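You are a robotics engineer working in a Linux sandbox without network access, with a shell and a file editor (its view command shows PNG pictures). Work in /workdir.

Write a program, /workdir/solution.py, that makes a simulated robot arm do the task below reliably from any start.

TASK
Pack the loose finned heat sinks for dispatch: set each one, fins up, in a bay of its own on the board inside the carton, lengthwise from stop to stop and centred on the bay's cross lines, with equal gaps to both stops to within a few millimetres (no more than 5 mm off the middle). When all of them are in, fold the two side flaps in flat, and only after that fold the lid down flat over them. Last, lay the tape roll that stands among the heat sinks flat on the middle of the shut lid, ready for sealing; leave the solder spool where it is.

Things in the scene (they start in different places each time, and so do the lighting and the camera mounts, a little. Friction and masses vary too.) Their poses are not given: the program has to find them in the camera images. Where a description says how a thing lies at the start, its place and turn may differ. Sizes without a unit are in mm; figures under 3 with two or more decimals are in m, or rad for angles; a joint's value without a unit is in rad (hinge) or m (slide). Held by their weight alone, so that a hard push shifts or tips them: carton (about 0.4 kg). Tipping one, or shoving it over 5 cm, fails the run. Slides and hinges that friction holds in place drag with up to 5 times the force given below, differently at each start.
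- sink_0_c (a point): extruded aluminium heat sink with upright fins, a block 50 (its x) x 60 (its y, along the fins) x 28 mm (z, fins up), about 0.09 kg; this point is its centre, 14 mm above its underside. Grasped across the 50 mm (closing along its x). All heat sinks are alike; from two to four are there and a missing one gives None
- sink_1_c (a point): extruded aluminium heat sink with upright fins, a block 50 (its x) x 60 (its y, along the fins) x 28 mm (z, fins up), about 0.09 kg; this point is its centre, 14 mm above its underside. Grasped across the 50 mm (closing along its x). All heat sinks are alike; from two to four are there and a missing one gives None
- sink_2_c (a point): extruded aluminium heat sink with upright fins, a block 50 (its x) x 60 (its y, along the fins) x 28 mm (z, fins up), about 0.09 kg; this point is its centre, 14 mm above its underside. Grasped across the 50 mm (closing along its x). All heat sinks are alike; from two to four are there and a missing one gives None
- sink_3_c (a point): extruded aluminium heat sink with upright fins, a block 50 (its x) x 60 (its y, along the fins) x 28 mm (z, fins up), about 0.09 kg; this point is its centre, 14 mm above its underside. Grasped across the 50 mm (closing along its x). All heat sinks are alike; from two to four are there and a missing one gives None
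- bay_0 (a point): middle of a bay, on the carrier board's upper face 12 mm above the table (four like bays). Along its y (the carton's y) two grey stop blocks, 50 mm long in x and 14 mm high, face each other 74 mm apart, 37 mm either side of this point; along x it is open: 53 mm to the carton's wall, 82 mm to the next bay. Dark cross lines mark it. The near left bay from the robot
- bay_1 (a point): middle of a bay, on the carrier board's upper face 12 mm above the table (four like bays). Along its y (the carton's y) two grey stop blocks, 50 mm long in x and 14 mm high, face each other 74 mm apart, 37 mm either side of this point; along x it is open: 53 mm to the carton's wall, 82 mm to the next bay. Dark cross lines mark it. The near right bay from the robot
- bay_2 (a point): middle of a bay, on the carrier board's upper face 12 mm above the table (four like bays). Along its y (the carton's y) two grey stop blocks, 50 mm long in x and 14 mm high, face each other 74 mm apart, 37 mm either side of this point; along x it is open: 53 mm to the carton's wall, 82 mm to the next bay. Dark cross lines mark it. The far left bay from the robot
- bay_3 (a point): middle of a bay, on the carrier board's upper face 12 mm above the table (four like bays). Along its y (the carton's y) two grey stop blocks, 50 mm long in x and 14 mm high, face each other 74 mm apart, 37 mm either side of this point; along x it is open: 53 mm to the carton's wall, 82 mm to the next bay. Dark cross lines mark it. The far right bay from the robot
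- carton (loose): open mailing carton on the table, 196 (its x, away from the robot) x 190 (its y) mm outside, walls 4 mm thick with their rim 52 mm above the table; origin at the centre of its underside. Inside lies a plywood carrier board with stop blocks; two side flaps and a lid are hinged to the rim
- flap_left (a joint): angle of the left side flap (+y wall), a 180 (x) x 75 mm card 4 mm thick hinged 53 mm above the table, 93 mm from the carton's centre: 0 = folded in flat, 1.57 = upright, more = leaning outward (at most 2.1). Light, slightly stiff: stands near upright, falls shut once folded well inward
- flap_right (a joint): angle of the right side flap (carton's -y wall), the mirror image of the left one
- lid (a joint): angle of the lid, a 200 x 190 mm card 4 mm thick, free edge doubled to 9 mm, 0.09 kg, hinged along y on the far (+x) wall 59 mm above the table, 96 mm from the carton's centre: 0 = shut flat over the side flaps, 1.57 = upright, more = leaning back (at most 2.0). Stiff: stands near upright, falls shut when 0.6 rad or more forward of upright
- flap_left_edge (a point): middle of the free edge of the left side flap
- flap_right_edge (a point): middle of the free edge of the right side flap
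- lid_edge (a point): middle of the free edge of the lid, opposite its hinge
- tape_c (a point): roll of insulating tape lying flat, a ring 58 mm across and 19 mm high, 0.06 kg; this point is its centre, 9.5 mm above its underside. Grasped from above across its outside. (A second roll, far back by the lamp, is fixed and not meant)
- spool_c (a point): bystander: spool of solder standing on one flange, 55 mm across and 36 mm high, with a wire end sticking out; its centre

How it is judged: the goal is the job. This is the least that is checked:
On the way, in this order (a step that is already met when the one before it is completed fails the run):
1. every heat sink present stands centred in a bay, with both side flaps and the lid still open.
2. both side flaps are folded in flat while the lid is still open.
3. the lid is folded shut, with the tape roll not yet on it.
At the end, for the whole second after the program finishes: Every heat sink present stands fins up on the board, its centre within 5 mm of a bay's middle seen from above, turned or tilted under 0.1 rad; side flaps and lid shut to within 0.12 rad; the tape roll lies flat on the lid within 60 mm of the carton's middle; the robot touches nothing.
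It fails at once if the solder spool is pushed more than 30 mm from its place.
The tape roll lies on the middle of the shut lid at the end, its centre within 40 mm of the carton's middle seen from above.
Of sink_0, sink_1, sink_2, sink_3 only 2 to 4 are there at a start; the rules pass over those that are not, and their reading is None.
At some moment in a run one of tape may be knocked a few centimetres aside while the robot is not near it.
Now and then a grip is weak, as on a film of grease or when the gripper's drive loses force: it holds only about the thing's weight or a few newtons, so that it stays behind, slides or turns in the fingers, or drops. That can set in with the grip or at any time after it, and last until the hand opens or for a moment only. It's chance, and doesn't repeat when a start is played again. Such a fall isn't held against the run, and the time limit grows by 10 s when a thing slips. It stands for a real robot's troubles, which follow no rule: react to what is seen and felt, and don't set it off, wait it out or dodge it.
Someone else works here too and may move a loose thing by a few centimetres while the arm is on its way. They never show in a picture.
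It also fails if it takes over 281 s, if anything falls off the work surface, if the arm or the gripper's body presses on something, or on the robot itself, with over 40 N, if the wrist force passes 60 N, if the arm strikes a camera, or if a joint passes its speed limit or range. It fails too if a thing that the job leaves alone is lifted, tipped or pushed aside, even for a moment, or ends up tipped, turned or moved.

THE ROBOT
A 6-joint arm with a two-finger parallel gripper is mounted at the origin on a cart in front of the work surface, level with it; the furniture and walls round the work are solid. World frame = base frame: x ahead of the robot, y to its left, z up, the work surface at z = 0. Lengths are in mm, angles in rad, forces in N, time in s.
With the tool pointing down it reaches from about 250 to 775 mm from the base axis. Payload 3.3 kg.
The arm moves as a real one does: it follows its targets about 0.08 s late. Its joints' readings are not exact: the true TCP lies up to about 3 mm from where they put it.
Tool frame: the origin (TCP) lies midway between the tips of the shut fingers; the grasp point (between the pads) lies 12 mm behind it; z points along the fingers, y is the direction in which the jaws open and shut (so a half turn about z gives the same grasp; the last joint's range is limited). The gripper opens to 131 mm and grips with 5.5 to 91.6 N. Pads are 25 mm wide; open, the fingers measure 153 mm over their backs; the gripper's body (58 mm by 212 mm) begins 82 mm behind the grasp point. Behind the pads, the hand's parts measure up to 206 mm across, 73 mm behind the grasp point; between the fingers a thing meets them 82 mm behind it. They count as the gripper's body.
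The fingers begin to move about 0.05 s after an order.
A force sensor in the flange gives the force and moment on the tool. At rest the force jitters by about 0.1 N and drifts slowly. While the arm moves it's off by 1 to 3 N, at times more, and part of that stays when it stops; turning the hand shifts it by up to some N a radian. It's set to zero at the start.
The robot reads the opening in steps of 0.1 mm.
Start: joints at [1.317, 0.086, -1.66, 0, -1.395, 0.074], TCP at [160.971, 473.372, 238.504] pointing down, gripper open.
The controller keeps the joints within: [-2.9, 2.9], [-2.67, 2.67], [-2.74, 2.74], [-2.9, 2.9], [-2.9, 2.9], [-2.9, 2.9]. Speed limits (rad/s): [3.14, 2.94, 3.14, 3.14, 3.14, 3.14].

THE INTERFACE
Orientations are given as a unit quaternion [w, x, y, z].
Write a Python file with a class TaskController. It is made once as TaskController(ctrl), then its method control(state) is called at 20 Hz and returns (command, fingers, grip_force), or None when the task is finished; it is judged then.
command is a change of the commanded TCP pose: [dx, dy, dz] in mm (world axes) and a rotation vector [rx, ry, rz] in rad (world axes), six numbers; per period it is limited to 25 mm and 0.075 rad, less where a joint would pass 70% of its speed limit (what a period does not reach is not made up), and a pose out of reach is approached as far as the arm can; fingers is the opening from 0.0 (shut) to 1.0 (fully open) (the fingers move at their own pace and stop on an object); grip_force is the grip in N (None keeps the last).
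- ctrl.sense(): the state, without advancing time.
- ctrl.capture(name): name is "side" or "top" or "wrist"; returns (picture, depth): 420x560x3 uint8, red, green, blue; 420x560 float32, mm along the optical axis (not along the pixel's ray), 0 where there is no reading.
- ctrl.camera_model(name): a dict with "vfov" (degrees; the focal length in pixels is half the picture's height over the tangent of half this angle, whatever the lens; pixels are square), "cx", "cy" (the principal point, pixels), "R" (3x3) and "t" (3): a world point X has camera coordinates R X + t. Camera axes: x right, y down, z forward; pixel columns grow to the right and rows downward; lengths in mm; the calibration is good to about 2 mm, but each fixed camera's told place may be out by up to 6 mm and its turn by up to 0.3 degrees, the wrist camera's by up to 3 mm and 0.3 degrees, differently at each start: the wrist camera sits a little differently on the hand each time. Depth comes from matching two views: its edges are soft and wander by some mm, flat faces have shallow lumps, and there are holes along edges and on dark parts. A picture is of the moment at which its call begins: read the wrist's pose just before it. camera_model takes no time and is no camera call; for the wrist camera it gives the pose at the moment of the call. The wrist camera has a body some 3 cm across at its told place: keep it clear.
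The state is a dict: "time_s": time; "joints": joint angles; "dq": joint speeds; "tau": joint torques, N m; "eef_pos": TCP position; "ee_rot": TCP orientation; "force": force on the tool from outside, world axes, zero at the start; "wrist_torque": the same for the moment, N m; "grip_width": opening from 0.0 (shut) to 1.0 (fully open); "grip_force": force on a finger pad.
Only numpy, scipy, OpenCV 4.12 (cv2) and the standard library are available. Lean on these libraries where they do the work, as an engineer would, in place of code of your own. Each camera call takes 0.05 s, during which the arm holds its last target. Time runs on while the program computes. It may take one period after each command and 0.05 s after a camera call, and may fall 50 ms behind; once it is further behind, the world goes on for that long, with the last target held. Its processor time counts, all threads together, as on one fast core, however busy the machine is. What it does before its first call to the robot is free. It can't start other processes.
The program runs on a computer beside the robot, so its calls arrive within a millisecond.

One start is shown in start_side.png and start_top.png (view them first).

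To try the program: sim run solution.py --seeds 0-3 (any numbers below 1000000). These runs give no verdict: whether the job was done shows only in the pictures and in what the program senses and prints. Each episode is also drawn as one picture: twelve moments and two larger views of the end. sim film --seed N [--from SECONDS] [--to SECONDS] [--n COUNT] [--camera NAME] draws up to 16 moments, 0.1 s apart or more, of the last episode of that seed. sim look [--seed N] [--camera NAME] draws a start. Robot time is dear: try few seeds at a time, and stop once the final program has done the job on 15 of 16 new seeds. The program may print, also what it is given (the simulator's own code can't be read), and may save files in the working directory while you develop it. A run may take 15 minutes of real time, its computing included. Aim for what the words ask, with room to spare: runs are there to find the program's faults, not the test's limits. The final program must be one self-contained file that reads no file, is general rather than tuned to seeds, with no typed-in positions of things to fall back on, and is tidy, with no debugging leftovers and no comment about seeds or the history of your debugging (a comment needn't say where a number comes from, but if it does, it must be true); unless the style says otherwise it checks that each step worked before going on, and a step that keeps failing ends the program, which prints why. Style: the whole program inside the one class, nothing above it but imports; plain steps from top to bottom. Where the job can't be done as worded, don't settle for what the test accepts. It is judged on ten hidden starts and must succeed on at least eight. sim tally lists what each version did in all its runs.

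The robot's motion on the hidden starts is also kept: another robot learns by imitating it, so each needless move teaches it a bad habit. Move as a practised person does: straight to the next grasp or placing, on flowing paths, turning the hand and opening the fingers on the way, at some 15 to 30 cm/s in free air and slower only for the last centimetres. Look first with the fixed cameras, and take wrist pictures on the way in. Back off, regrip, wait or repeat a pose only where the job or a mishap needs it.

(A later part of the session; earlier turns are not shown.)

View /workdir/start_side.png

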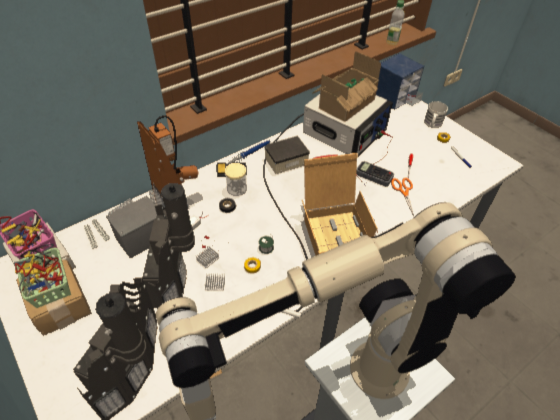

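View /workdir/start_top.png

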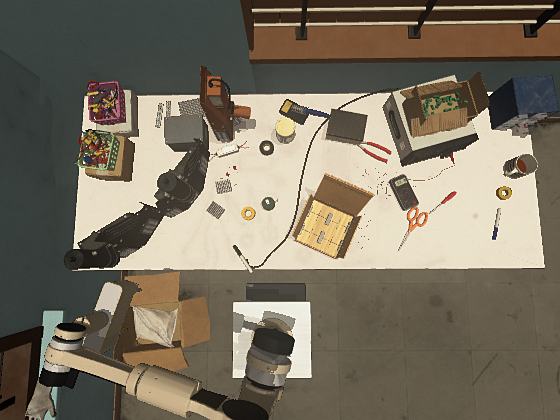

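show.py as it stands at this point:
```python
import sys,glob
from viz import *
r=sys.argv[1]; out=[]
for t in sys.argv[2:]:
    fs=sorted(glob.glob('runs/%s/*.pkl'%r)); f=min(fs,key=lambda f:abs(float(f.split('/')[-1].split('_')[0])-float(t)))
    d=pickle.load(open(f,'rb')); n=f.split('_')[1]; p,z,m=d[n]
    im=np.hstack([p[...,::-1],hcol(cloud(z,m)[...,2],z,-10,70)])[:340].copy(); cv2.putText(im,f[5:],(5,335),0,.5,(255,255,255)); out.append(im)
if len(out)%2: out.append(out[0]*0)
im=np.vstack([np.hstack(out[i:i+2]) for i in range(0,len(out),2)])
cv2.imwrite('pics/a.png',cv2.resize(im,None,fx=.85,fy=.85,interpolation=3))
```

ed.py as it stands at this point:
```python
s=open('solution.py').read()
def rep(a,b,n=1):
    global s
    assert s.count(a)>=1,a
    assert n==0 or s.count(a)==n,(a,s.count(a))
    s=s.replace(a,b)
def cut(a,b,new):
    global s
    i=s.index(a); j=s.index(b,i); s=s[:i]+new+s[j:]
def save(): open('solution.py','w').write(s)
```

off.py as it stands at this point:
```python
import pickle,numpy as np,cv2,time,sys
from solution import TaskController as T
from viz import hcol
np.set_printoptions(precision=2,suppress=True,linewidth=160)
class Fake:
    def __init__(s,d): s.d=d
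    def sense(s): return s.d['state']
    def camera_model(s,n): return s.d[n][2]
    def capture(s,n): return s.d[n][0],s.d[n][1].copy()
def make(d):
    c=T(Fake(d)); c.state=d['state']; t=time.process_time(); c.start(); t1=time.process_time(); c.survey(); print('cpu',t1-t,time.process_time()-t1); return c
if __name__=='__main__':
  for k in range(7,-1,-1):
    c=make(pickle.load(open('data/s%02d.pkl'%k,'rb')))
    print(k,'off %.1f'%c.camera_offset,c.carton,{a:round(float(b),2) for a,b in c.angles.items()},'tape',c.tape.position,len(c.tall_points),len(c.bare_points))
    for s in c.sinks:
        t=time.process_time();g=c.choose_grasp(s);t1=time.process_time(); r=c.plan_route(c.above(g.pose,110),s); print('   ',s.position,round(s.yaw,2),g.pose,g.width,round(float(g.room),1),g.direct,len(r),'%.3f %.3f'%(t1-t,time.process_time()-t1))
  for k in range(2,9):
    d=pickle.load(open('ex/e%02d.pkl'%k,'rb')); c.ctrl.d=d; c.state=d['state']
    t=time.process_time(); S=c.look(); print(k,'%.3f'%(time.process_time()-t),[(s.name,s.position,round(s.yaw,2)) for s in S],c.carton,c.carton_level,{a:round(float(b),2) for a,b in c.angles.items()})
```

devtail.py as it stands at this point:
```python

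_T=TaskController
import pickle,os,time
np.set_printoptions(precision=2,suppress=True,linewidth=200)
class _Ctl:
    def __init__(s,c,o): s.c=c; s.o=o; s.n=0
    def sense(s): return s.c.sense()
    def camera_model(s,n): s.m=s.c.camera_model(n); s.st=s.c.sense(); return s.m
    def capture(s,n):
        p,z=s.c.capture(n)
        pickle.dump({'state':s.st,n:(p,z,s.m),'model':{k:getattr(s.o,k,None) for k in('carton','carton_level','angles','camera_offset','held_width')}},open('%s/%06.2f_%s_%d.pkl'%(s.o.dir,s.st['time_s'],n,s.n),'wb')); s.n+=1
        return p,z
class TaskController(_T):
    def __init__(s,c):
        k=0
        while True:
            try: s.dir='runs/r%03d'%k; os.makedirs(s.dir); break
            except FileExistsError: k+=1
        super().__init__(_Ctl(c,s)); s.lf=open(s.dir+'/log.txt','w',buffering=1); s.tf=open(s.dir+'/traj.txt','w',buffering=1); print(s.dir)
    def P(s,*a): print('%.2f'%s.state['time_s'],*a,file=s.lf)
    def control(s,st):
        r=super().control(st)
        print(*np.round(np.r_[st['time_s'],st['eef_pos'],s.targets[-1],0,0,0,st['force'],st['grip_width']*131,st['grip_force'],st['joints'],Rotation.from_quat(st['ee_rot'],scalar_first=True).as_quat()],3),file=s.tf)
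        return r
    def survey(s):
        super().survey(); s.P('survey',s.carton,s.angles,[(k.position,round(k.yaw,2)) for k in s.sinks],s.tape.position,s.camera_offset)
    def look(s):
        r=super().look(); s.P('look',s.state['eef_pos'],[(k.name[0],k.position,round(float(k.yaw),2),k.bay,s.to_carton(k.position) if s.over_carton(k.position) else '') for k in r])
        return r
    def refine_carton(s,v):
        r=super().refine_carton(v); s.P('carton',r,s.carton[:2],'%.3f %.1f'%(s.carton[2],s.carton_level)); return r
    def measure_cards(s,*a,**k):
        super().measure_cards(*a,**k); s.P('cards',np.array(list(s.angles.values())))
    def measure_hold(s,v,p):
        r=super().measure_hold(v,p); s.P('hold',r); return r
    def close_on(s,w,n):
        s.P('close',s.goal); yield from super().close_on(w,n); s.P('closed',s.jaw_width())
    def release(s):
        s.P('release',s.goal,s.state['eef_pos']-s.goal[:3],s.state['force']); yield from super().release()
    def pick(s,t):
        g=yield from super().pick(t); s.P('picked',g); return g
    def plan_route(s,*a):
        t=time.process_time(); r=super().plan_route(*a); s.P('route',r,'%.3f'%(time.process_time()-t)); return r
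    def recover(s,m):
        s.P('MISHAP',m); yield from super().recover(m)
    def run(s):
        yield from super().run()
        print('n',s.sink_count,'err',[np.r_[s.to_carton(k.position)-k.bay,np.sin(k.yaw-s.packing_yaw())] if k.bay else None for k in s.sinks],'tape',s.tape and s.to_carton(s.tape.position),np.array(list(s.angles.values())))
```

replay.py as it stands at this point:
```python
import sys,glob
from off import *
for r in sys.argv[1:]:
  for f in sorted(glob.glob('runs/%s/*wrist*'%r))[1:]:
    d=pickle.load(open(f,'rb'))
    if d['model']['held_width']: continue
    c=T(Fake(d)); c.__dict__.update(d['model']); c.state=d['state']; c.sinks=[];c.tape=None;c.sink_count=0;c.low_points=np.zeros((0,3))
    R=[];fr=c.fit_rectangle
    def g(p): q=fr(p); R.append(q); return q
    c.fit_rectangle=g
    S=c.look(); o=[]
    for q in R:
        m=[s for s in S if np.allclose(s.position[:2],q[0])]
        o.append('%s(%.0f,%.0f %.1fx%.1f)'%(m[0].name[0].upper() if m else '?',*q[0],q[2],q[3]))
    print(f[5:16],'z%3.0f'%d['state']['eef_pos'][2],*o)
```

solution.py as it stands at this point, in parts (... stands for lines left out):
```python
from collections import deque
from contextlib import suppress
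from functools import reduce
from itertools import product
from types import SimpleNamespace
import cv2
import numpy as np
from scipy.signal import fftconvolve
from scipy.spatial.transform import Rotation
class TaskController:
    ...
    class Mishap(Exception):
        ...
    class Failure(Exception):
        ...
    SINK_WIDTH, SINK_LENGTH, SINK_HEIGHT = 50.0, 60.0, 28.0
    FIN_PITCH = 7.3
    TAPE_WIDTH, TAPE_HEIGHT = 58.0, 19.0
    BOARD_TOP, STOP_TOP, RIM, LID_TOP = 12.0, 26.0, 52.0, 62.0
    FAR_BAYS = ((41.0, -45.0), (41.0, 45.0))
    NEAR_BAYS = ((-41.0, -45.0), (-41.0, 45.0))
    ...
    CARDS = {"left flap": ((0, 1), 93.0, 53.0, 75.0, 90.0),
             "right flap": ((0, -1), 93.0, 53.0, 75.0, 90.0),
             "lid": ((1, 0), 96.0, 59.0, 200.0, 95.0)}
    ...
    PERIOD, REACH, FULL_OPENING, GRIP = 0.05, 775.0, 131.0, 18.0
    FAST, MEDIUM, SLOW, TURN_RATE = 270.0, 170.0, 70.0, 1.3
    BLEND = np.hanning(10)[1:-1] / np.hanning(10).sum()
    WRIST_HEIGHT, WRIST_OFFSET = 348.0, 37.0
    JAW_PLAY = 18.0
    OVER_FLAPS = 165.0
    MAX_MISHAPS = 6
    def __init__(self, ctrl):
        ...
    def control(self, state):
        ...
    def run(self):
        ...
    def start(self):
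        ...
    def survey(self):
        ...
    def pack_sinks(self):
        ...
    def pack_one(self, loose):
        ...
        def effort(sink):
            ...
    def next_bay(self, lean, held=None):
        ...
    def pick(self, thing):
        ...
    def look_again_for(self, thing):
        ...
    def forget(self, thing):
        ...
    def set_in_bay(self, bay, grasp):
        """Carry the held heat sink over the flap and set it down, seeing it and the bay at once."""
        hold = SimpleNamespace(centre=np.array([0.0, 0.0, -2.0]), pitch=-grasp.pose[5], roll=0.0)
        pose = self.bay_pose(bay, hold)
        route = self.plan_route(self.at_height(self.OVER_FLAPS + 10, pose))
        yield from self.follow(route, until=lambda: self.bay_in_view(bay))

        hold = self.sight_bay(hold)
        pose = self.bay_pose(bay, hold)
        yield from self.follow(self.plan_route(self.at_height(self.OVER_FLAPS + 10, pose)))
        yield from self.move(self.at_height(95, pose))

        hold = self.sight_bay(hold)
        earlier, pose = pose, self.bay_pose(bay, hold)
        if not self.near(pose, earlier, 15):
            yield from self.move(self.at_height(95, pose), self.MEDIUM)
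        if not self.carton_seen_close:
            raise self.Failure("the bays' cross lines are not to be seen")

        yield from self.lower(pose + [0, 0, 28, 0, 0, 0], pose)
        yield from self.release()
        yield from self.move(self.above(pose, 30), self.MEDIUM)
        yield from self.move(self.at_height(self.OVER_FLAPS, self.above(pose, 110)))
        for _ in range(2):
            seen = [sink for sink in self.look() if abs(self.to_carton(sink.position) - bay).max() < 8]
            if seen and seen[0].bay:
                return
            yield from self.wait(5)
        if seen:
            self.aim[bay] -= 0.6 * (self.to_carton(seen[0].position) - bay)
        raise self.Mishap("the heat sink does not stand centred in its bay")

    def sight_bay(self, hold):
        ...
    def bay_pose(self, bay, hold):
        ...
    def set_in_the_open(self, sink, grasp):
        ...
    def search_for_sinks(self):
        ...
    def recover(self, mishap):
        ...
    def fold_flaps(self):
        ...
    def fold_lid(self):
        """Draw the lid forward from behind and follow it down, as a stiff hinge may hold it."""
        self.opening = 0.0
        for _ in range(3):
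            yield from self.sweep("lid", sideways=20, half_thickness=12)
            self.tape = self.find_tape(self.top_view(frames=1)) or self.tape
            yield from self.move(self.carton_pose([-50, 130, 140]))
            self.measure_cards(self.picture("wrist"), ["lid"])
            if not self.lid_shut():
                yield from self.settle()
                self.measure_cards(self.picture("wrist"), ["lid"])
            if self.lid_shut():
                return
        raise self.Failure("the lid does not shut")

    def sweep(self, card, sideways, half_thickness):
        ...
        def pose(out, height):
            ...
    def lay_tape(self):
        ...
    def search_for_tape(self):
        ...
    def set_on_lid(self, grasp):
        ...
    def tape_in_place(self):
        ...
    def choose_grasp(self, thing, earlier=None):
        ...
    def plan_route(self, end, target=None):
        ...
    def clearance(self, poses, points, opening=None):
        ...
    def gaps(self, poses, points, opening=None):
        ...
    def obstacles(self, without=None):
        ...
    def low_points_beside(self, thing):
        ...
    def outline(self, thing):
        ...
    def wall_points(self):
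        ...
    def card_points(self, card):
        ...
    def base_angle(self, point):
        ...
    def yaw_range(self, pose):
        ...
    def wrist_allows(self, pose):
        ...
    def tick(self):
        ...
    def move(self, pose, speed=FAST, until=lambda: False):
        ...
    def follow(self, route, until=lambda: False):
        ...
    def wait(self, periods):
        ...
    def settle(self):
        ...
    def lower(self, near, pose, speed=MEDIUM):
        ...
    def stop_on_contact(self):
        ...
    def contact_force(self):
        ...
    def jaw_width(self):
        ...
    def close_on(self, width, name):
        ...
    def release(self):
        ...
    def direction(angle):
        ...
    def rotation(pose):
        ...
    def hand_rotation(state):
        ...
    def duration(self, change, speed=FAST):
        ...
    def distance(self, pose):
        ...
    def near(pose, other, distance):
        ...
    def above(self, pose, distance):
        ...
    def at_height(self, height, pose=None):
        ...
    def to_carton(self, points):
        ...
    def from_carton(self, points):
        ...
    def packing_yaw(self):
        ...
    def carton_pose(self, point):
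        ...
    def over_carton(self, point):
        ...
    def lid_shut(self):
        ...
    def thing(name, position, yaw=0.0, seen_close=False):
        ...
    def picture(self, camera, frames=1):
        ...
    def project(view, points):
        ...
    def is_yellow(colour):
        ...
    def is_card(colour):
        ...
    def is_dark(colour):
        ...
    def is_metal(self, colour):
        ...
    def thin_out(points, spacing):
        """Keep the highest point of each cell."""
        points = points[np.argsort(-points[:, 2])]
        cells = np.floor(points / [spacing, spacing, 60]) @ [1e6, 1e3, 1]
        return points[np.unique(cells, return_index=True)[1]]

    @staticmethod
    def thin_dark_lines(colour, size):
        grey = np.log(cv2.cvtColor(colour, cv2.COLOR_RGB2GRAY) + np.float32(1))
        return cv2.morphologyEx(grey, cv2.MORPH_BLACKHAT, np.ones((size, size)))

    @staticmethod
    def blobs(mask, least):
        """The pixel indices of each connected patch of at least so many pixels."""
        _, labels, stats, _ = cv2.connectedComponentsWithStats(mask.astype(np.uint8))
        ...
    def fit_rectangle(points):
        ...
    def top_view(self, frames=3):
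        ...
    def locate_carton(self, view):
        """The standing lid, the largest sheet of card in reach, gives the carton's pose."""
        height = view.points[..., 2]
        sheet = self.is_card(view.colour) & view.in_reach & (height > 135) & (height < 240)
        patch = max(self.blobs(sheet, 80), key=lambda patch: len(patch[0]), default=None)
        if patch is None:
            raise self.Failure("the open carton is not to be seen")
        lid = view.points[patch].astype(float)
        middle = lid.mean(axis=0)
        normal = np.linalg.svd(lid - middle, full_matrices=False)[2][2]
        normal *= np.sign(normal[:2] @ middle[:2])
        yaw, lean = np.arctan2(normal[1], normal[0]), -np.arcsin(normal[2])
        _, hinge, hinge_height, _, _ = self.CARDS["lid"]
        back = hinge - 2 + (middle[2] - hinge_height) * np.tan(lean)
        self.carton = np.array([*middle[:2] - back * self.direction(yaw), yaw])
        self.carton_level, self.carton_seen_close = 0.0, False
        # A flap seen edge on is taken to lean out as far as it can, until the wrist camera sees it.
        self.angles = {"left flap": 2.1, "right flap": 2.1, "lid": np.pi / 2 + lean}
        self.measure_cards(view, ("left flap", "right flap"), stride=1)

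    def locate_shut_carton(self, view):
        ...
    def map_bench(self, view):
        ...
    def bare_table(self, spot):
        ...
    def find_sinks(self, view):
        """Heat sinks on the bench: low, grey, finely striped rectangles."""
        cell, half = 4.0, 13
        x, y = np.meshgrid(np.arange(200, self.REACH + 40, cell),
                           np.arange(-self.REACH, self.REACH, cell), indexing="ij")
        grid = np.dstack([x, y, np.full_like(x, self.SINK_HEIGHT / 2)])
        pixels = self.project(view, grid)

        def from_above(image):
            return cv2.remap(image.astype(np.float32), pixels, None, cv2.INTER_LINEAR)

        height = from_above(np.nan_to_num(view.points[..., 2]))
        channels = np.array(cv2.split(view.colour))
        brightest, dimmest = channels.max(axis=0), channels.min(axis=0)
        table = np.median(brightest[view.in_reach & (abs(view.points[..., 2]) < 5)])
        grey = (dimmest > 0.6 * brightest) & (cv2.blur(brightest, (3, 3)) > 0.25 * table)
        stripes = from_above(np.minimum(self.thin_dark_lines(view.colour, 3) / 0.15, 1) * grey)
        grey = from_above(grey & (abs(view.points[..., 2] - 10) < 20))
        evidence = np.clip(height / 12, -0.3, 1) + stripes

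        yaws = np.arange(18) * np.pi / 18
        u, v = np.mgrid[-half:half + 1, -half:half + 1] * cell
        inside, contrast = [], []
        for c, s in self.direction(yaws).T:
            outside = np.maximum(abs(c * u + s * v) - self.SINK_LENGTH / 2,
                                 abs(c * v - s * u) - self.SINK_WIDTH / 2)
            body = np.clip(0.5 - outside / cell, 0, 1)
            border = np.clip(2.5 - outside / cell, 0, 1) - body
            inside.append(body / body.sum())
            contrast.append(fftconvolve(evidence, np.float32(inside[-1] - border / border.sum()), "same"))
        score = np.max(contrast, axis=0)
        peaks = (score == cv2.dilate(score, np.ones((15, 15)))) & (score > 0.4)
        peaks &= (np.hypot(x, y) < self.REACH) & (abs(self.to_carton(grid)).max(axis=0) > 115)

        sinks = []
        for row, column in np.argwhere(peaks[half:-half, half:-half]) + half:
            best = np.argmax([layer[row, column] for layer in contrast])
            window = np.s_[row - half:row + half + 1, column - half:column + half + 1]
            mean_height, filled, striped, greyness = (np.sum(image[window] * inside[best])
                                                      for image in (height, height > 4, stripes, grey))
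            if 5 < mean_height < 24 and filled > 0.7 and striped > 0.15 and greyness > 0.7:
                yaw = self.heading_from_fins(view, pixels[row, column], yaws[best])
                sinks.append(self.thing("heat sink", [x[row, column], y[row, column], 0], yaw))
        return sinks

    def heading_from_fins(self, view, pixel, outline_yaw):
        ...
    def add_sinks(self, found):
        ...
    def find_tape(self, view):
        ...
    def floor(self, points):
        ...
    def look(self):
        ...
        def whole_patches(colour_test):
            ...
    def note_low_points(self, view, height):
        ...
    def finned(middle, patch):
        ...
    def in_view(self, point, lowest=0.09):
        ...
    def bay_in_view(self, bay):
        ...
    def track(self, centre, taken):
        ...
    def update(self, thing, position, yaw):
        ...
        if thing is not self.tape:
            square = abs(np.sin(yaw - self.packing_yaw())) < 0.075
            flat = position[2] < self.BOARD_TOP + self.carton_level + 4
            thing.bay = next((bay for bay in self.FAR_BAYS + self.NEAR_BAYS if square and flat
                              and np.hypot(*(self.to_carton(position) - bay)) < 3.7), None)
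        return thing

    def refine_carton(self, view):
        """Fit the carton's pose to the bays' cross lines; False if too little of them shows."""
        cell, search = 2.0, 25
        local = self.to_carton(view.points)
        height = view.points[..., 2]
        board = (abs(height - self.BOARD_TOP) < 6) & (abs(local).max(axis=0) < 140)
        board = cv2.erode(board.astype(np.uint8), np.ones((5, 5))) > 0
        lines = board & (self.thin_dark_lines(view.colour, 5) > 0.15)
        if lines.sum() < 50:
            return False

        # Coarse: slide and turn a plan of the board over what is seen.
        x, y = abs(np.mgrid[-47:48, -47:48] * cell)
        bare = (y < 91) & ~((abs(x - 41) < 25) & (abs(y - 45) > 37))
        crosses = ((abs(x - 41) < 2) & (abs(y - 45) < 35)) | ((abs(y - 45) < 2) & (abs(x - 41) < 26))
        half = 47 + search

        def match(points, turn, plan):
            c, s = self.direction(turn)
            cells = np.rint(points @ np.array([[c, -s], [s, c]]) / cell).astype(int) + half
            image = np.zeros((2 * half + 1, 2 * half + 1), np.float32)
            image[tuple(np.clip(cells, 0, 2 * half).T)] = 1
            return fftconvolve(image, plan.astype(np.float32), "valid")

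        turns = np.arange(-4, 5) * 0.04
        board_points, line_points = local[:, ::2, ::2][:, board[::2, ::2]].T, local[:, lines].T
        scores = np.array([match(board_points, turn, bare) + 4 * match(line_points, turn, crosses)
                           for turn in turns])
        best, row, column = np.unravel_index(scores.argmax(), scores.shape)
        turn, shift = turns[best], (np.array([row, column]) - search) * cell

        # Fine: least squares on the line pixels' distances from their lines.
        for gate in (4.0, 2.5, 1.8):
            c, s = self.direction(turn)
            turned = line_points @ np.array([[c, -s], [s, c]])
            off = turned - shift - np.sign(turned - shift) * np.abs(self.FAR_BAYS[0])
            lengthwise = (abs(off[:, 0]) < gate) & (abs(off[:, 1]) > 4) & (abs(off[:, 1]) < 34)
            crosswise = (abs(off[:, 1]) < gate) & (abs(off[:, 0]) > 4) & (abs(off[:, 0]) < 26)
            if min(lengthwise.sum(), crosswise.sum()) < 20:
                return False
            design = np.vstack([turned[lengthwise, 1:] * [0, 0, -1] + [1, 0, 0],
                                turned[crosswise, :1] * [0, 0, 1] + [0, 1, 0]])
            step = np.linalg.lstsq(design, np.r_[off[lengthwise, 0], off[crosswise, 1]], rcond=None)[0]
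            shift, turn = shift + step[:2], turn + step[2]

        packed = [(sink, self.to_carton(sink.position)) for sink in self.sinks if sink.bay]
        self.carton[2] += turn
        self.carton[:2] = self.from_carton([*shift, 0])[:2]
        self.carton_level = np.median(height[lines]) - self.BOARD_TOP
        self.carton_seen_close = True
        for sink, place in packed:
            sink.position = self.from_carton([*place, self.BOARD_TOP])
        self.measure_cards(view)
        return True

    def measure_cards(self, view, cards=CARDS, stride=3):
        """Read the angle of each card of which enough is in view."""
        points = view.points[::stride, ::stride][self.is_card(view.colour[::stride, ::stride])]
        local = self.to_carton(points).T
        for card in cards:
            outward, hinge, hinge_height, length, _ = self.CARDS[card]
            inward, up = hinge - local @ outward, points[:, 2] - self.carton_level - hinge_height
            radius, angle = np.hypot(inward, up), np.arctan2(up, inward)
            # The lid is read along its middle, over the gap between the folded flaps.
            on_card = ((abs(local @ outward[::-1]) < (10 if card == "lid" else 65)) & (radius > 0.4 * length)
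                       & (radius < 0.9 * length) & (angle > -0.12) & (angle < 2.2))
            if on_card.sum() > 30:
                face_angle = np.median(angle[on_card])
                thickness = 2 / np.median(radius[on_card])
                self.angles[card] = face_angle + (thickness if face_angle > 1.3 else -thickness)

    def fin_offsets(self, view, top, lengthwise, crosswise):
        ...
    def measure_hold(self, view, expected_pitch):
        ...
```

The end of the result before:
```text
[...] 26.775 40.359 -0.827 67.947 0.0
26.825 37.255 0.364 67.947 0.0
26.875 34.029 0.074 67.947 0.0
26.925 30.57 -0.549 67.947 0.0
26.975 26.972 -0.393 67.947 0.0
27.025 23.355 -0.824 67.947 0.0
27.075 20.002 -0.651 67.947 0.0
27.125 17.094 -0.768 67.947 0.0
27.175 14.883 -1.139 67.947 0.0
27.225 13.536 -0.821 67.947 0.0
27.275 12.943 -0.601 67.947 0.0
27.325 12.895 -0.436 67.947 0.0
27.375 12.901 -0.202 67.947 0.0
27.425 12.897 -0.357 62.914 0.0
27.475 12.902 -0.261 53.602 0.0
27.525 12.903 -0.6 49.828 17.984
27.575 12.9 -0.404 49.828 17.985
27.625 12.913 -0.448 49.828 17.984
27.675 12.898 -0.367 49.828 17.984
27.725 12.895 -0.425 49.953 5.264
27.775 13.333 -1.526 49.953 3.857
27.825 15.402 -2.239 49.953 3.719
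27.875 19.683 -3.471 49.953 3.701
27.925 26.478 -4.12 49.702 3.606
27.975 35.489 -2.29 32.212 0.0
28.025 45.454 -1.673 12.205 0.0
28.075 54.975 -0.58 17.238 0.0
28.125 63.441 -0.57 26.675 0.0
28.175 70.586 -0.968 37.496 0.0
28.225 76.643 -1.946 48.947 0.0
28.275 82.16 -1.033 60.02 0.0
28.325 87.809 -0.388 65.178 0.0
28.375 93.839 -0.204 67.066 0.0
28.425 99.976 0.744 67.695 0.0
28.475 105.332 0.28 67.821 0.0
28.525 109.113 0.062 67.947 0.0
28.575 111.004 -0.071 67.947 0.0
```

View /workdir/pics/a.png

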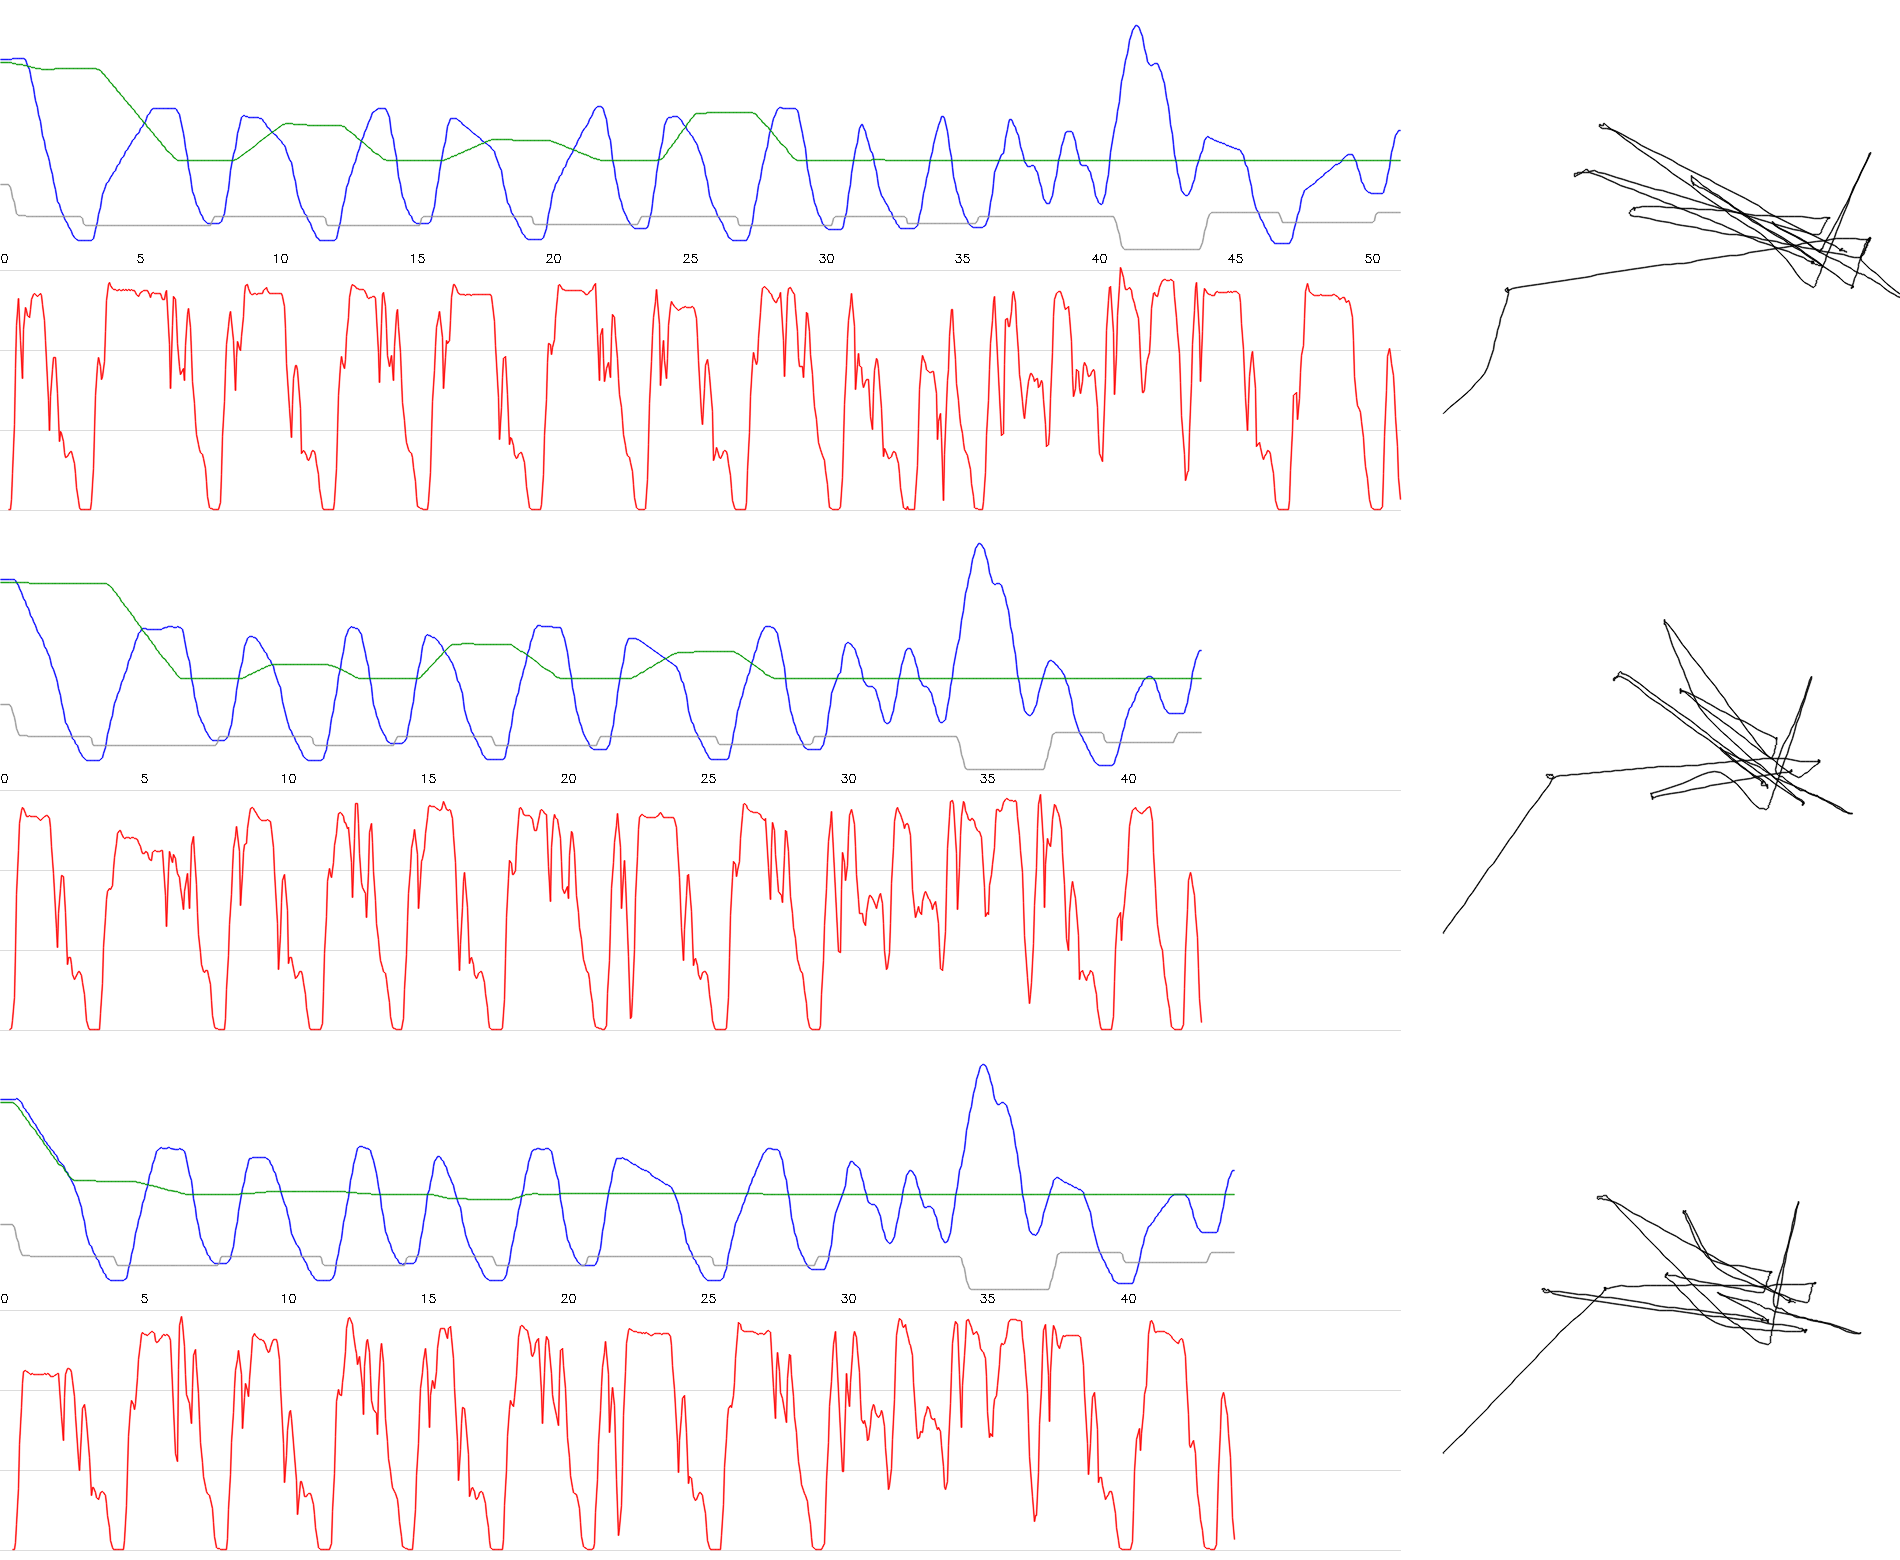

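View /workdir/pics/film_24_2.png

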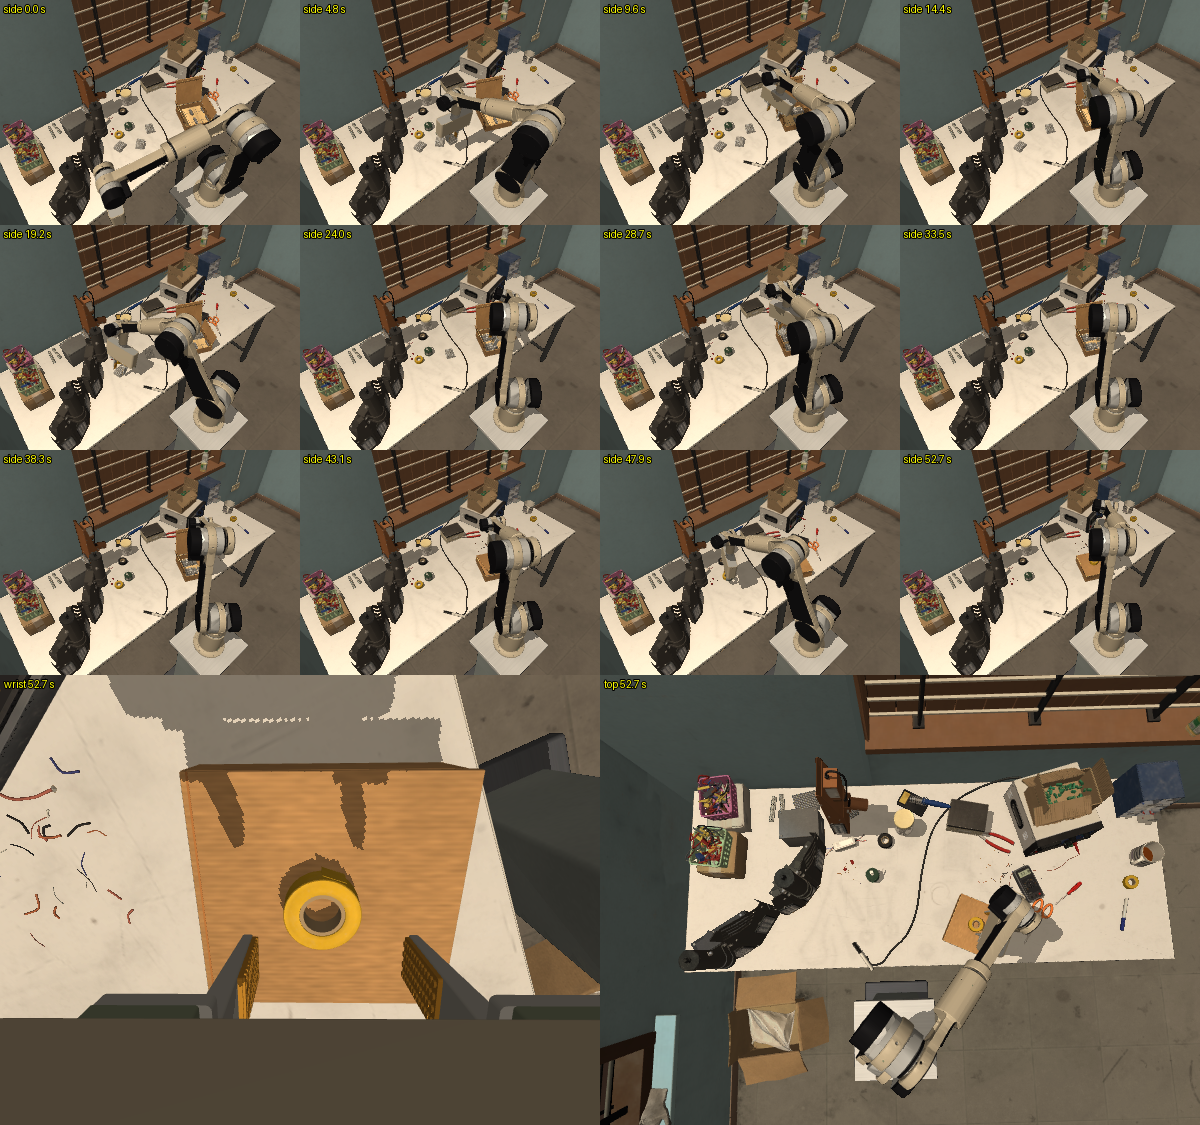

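```bash
cd /workdir; python3 replay.py r012 r014 | grep -E '/02[12]'; python3 -c "
import numpy as np
T=np.loadtxt('runs/r012/traj.txt');d=abs(np.diff(T[:,18:24],axis=0))/np.diff(T[:,0])[:,None];print(d.max(0),T[d.argmax(0),0],T[:,18:24].min(0),T[:,18:24].max(0))"; python3 show.py r012 22.05 22.4;cp pics/a.png pics/b.png; python3 show.py r014 21.6 22; python3 -c "
import cv2,numpy as np
cv2.imwrite('pics/b.png',np.vstack([cv2.imread('pics/b.png'),cv2.imread('pics/a.png')]))"; grep -E '^(19|2[012])\.' runs/r014/log.txt runs/r012/log.txt | cut -c1-250
```

View /workdir/pics/b.png

```text
r012/022.05 z 95 ?(439,-321 39.6x6.4) ?(381,-241 73.7x48.8)
r012/022.35 z155 ?(453,-279 61.4x48.9) ?(379,-247 60.9x47.9)
r014/021.63 z 98 ?(436,-313 45.7x7.3) ?(355,-295 44.3x6.7) ?(368,-244 79.0x47.9)
r014/021.93 z156 ?(366,-252 61.2x48.3) ?(448,-270 61.2x49.6)
[0.88 0.78 0.94 1.1  0.68 2.06] [30.35 16.   35.75  6.3   8.4   6.3 ] [-0.688 -0.24  -2.308 -0.759 -1.541 -0.765] [ 1.317  0.717 -1.157  0.21  -0.456  2.354]
runs/r014/log.txt:19.23 cards [1.83 1.93 1.77]
runs/r014/log.txt:19.23 carton True [ 414.08 -219.34] -0.229 -0.6
runs/r014/log.txt:19.23 hold namespace(centre=array([1.66, 0.  , 2.79]), pitch=np.float64(-0.0), roll=0.0)
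runs/r014/log.txt:19.23 route [array([ 364.32, -252.24,  175.  ,   -1.8 ,    0.  ,    0.  ])] 0.004
runs/r014/log.txt:19.78 cards [1.83 1.91 1.77]
runs/r014/log.txt:19.78 carton True [ 416.39 -218.66] -0.227 0.0
runs/r014/log.txt:19.78 hold namespace(centre=array([0.24, 0.  , 2.75]), pitch=np.float64(0.09107626508202887), roll=0.0)
runs/r014/log.txt:20.83 release [ 366.43 -252.82   29.92   -1.8     0.     -0.09] [-0.21  0.12  0.4 ] [ 3.95  6.42 -1.24]
runs/r014/log.txt:21.63 cards [1.83 1.14 1.77]
runs/r014/log.txt:21.63 carton True [ 409.74 -249.66] -0.212 -0.0
runs/r014/log.txt:21.63 look [ 365.47 -247.29   98.39] []
runs/r014/log.txt:21.93 cards [1.83 1.92 1.77]
runs/r014/log.txt:21.93 carton True [ 416.15 -218.36] -0.231 0.1
runs/r014/log.txt:21.93 look [ 367.71 -244.15  155.58] [('h', array([ 366.77, -253.  ,   10.63]), 1.35, (-41.0, -45.0), array([-40.15, -45.02])), ('h', array([ 446.06, -270.81,   12.08]), 1.36, (41.0, -45.0), array([ 41.11, -44.22]))]
runs/r014/log.txt:21.93 route [array([429.15, 254.43, 124.8 ,  -1.79,   0.  ,   0.17])] 0.004
runs/r012/log.txt:19.50 cards [1.88 1.78 1.75]
runs/r012/log.txt:19.50 carton True [ 430.78 -222.73] -0.393 -0.2
runs/r012/log.txt:19.50 hold namespace(centre=array([ 1.65,  0.  , -2.16]), pitch=np.float64(-0.0), roll=0.0)
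runs/r012/log.txt:19.50 route [array([ 376.31, -247.07,  175.  ,   -1.96,    0.  ,    0.  ])] 0.004
runs/r012/log.txt:20.15 cards [1.88 1.77 1.73]
runs/r012/log.txt:20.15 carton True [ 432.99 -223.2 ] -0.396 0.3
runs/r012/log.txt:20.15 hold namespace(centre=array([ 1.61,  0.  , -2.19]), pitch=np.float64(-0.0), roll=0.0)
runs/r012/log.txt:21.25 release [ 378.44 -247.44   25.28   -1.97    0.      0.  ] [0.24 0.53 0.5 ] [-2.91 -1.67 -0.26]
runs/r012/log.txt:22.05 cards [1.88 1.1  1.73]
runs/r012/log.txt:22.05 carton True [ 422.03 -248.91] -0.397 1.0
runs/r012/log.txt:22.05 look [ 376.46 -246.25   95.26] []
runs/r012/log.txt:22.35 cards [1.88 1.78 1.73]
runs/r012/log.txt:22.35 carton True [ 432.88 -223.2 ] -0.392 1.0
runs/r012/log.txt:22.35 look [ 377.81 -247.02  154.91] [('h', array([ 452.2 , -279.21,   13.01]), 1.17, (41.0, -45.0), array([ 39.24, -44.39])), ('h', array([ 379.03, -247.43,   11.29]), 1.18, (-41.0, -45.0), array([-40.52, -42.96]))]
runs/r012/log.txt:22.35 route [array([596.98, 115.74, 125.34,  -1.09,   0.  ,   0.17])] 0.004
```

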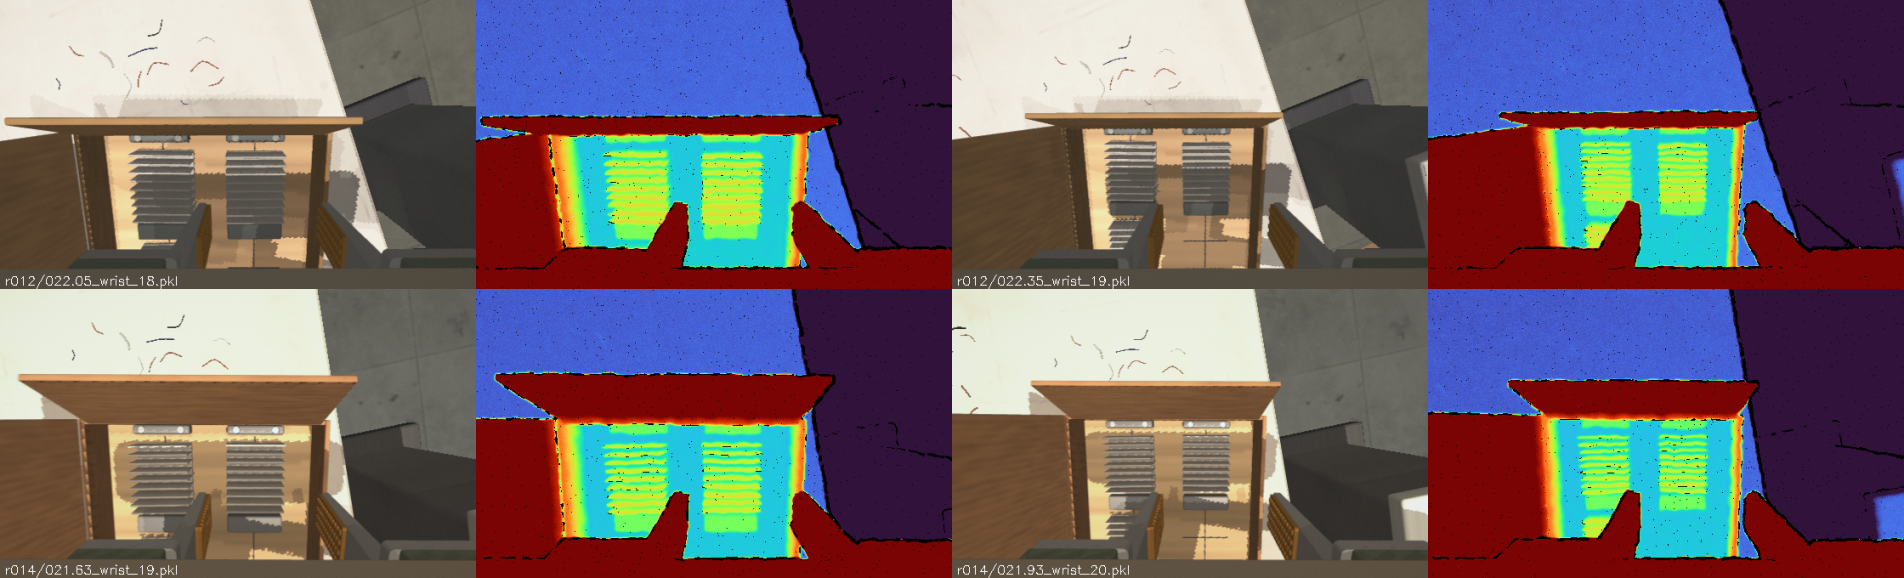

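```bash
cd /workdir; cat > p10.py <<'E'
from ed import *
cut("    def refine_carton","    def measure_cards",'''    def refine_carton(self, view):
        """Fit the carton's pose to the bays' cross lines, if enough of them shows."""
        local = self.to_carton(view.points)
        height = view.points[..., 2]
        nearby = abs(local).max(axis=0) < 140
        board = cv2.erode((nearby & (abs(height - self.BOARD_TOP) < 6)).astype(np.uint8), np.ones((5, 5))) > 0
        darkness, background = self.thin_dark_lines(view.colour, 5)
        shadow_edge = cv2.morphologyEx(background, cv2.MORPH_GRADIENT, np.ones((5, 5))) > 0.3
        lines = board & (darkness > 0.15) & ~shadow_edge
        walls = nearby & (abs(height - self.RIM + 5) < 4)
        if lines.sum() < 50:
            return
        line_points = local[:, lines].T
        turn, shift = self.match_plan(local[:, ::2, ::2][:, board[::2, ::2]].T, line_points, local[:, walls].T)

        # Least squares on the line pixels' distances from their lines.
        for gate in (4.0, 2.5, 1.8):
            c, s = self.direction(turn)
            turned = line_points @ np.array([[c, -s], [s, c]])
            off = turned - shift - np.sign(turned - shift) * np.abs(self.FAR_BAYS[0])
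            lengthwise = (abs(off[:, 0]) < gate) & (abs(off[:, 1]) > 4) & (abs(off[:, 1]) < 34)
            crosswise = (abs(off[:, 1]) < gate) & (abs(off[:, 0]) > 4) & (abs(off[:, 0]) < 26)
            if min(lengthwise.sum(), crosswise.sum()) < 22:
                return
            design = np.vstack([turned[lengthwise, 1:] * [0, 0, -1] + [1, 0, 0],
                                turned[crosswise, :1] * [0, 0, 1] + [0, 1, 0], [0, 0, 150]])
            distances = np.r_[off[lengthwise, 0], off[crosswise, 1], -150 * turn * self.carton_exact]
            step = np.linalg.lstsq(design, distances, rcond=None)[0]
            shift, turn = shift + step[:2], turn + step[2]

        # The camera's mounting errors cancel only in a picture taken with the hand turned as for
        # packing; any other picture counts only until then, or to follow a carton that has moved.
        exact = view.hand_frame[:2, 0] @ self.direction(self.packing_yaw()) > 0.96 and view.hand[2] < 200
        if self.carton_exact and not exact and np.hypot(*shift) < 9 and abs(turn) < 0.04:
            return
        packed = [(sink, self.to_carton(sink.position)) for sink in self.sinks if sink.bay]
        self.carton[2] += turn
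        self.carton[:2] = self.from_carton([*shift, 0])[:2]
        self.carton_level = np.median(height[lines]) - self.BOARD_TOP
        self.carton_seen_close, self.carton_exact = True, exact
        for sink, place in packed:
            sink.position, sink.yaw = self.from_carton([*place, self.BOARD_TOP]), sink.yaw + turn
        self.measure_cards(view)

    def match_plan(self, board_points, line_points, wall_points):
        """Slide and turn a plan of the carton over what is seen; returns the best turn and shift."""
        cell, size, search = 2.0, 49, 25
        x, y = abs(np.mgrid[-size:size + 1, -size:size + 1] * cell)
        inside = np.maximum(x - 94, y - 91)
        bare = (inside < 0) & ~((abs(x - 41) < 25) & (abs(y - 45) > 37))
        crosses = ((abs(x - 41) < 2) & (abs(y - 45) < 35)) | ((abs(y - 45) < 2) & (abs(x - 41) < 26))
        layers = ((board_points, 1 * bare), (line_points, 4 * crosses), (wall_points, 3 * (inside > -3)))
        half = size + search

        def match(points, turn, plan):
            c, s = self.direction(turn)
            cells = np.rint(points @ np.array([[c, -s], [s, c]]) / cell).astype(int) + half
            image = np.zeros((2 * half + 1, 2 * half + 1), np.float32)
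            image[tuple(np.clip(cells, 0, 2 * half).T)] = 1
            return fftconvolve(image, plan.astype(np.float32), "valid")

        turns = np.arange(-4, 5) * 0.04
        scores = np.array([sum(match(points, turn, plan) for points, plan in layers) for turn in turns])
        best, row, column = np.unravel_index(scores.argmax(), scores.shape)
        return turns[best], (np.array([row, column]) - search) * cell

''')
rep("self.carton_level, self.carton_seen_close = 0.0, False","self.carton_level, self.carton_seen_close, self.carton_exact = 0.0, False, False")
rep('''    def thin_dark_lines(colour, size):
''','''    def thin_dark_lines(colour, size):
        """How much darker each pixel is than its background, and that background, in log brightness."""
''')
rep('''        return cv2.morphologyEx(grey, cv2.MORPH_BLACKHAT, np.ones((size, size)))''','''        background = cv2.morphologyEx(grey, cv2.MORPH_CLOSE, np.ones((size, size)))
        return background - grey, background''')
rep("self.thin_dark_lines(view.colour, 3) /","self.thin_dark_lines(view.colour, 3)[0] /")
rep('''        yield from self.move(self.at_height(95, pose))

''','''        yield from self.move(self.at_height(115, pose))
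        yield from self.move(self.at_height(75, pose), self.MEDIUM)

''')
rep("self.at_height(95, pose), self.MEDIUM","self.at_height(75, pose), self.MEDIUM")
rep('''            yield from self.move(self.carton_pose([-50, 130, 140]))
''','''            x, y = self.to_carton(self.tape.position) - self.to_carton(self.goal)
            step = 125 * self.direction(np.clip(np.arctan2(y, x), 0.5, 2.0))
            yield from self.move(self.goal + [*Rotation.from_euler("z", self.carton[2]).apply([*step, 65]), 0, 0, 0])
''')
cut("            x, y = self.to_carton(self.tape.position)","            self.measure_cards(self.picture(\"wrist\"), [\"lid\"])",'''            to_tape = self.tape.position[:2] - self.goal[:2]
            yield from self.move(self.goal + [*125 * to_tape / np.hypot(*to_tape), 65, 0, 0, 0])
''')
save()
E
python3 p10.py; sed -i "s/s.P('carton',r,/s.P('carton',s.carton_exact,/" devtail.py
cat > rp3.py <<'E'
import sys,glob
from off import *
rng=np.random.default_rng(0)
for r in sys.argv[1:]:
  fs=sorted(glob.glob('runs/%s/*wrist*'%r))[1:]; D=[pickle.load(open(f,'rb')) for f in fs]
  ref=np.median([d['model']['carton'] for d in D[3:]],0); o=[];tt=[]
  for f,d in zip(fs,D):
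    c=T(Fake(d)); c.__dict__.update(d['model']); c.state=d['state']; c.sinks=[]; c.carton=ref.copy()
    if abs(c.to_carton(d['state']['eef_pos'])).max()>170 or c.angles['left flap']<1: continue
    c.carton=ref+np.r_[rng.uniform(-30,30,2),rng.uniform(-.1,.1)]; c.carton_exact=c.carton_seen_close=False
    t=time.process_time();c.refine_carton(c.picture('wrist'));tt.append(time.process_time()-t)
    o.append('%s%.0f,%.0f,%.0f'%('' if c.carton_exact else '~',*((c.carton-ref)*[1,1,100])) if c.carton_seen_close else '-')
  print(r,'%.3f'%np.median(tt),'  '.join(o).replace('-0','0'))
E
python3 rp3.py r000 r001 r002 r006 r007 r008 r009 r010 r011 r012 r013 r014
```

```text
r000 0.053 ~-1,0,0  0,0,0  0,-1,0  0,0,0  1,0,0  1,-1,0  0,-1,0  0,-1,0  0,-1,-1  ~0,0,0  -  -
r001 0.054 -1,0,0  0,0,0  0,0,0  0,0,0  1,0,0  1,0,0  -3,0,0  0,0,0  0,-1,0
r002 0.057 -1,1,0  0,1,0  -1,0,-1  0,1,0  0,0,0  0,0,0  -
r006 0.059 -1,1,0  -1,1,0  -1,1,0  -1,1,0  0,0,0  0,0,0  -
r007 0.056 0,1,0  0,1,0  -1,0,0  0,1,0  1,1,0  1,1,0  0,0,0  0,0,0  0,0,0  ~0,0,0  -  -  -
r008 0.050 ~-1,0,0  0,1,0  0,0,0  0,0,0  1,0,0  1,0,0  -3,0,0  0,0,0  0,-1,0  -  -
r009 0.052 -2,0,0  -1,-1,0  -1,-1,0  -1,0,0  -1,0,0  0,1,0  0,0,0  0,0,0  0,0,0  0,1,0  -1,0,0  -1,0,0  -1,-1,0  0,0,0  1,0,0  -  -
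r010 0.057 ~-1,2,0  -1,1,0  -1,0,0  -1,1,0  0,0,0  0,0,0  1,0,0  1,0,0  1,0,0  -
r011 0.056 ~-1,0,0  2,1,0  1,0,0  -1,0,0  0,1,0  0,0,0  ~0,-1,0  -  -  0,0,0  1,0,0  -  -
r012 0.058 ~-1,0,0  0,0,0  ~0,-1,0  -1,0,0  0,0,0  0,-1,0  ~-1,0,0  1,0,0  -  1,0,0  ~-1,0,0  1,0,0  -  -
r013 0.057 ~-2,0,0  1,0,0  1,0,0  -3,0,0  0,0,0  -1,0,0  ~-2,-1,0  ~0,0,1  ~0,-1,0  ~-5,0,0  -  -  -  -  -  0,0,1  -  -
r014 0.061 -1,0,0  1,1,0  1,1,0  -2,0,0  0,1,0  -1,0,0  -1,-1,0  1,0,0  -  1,0,-1  -2,-1,0  0,0,0  -  -
```

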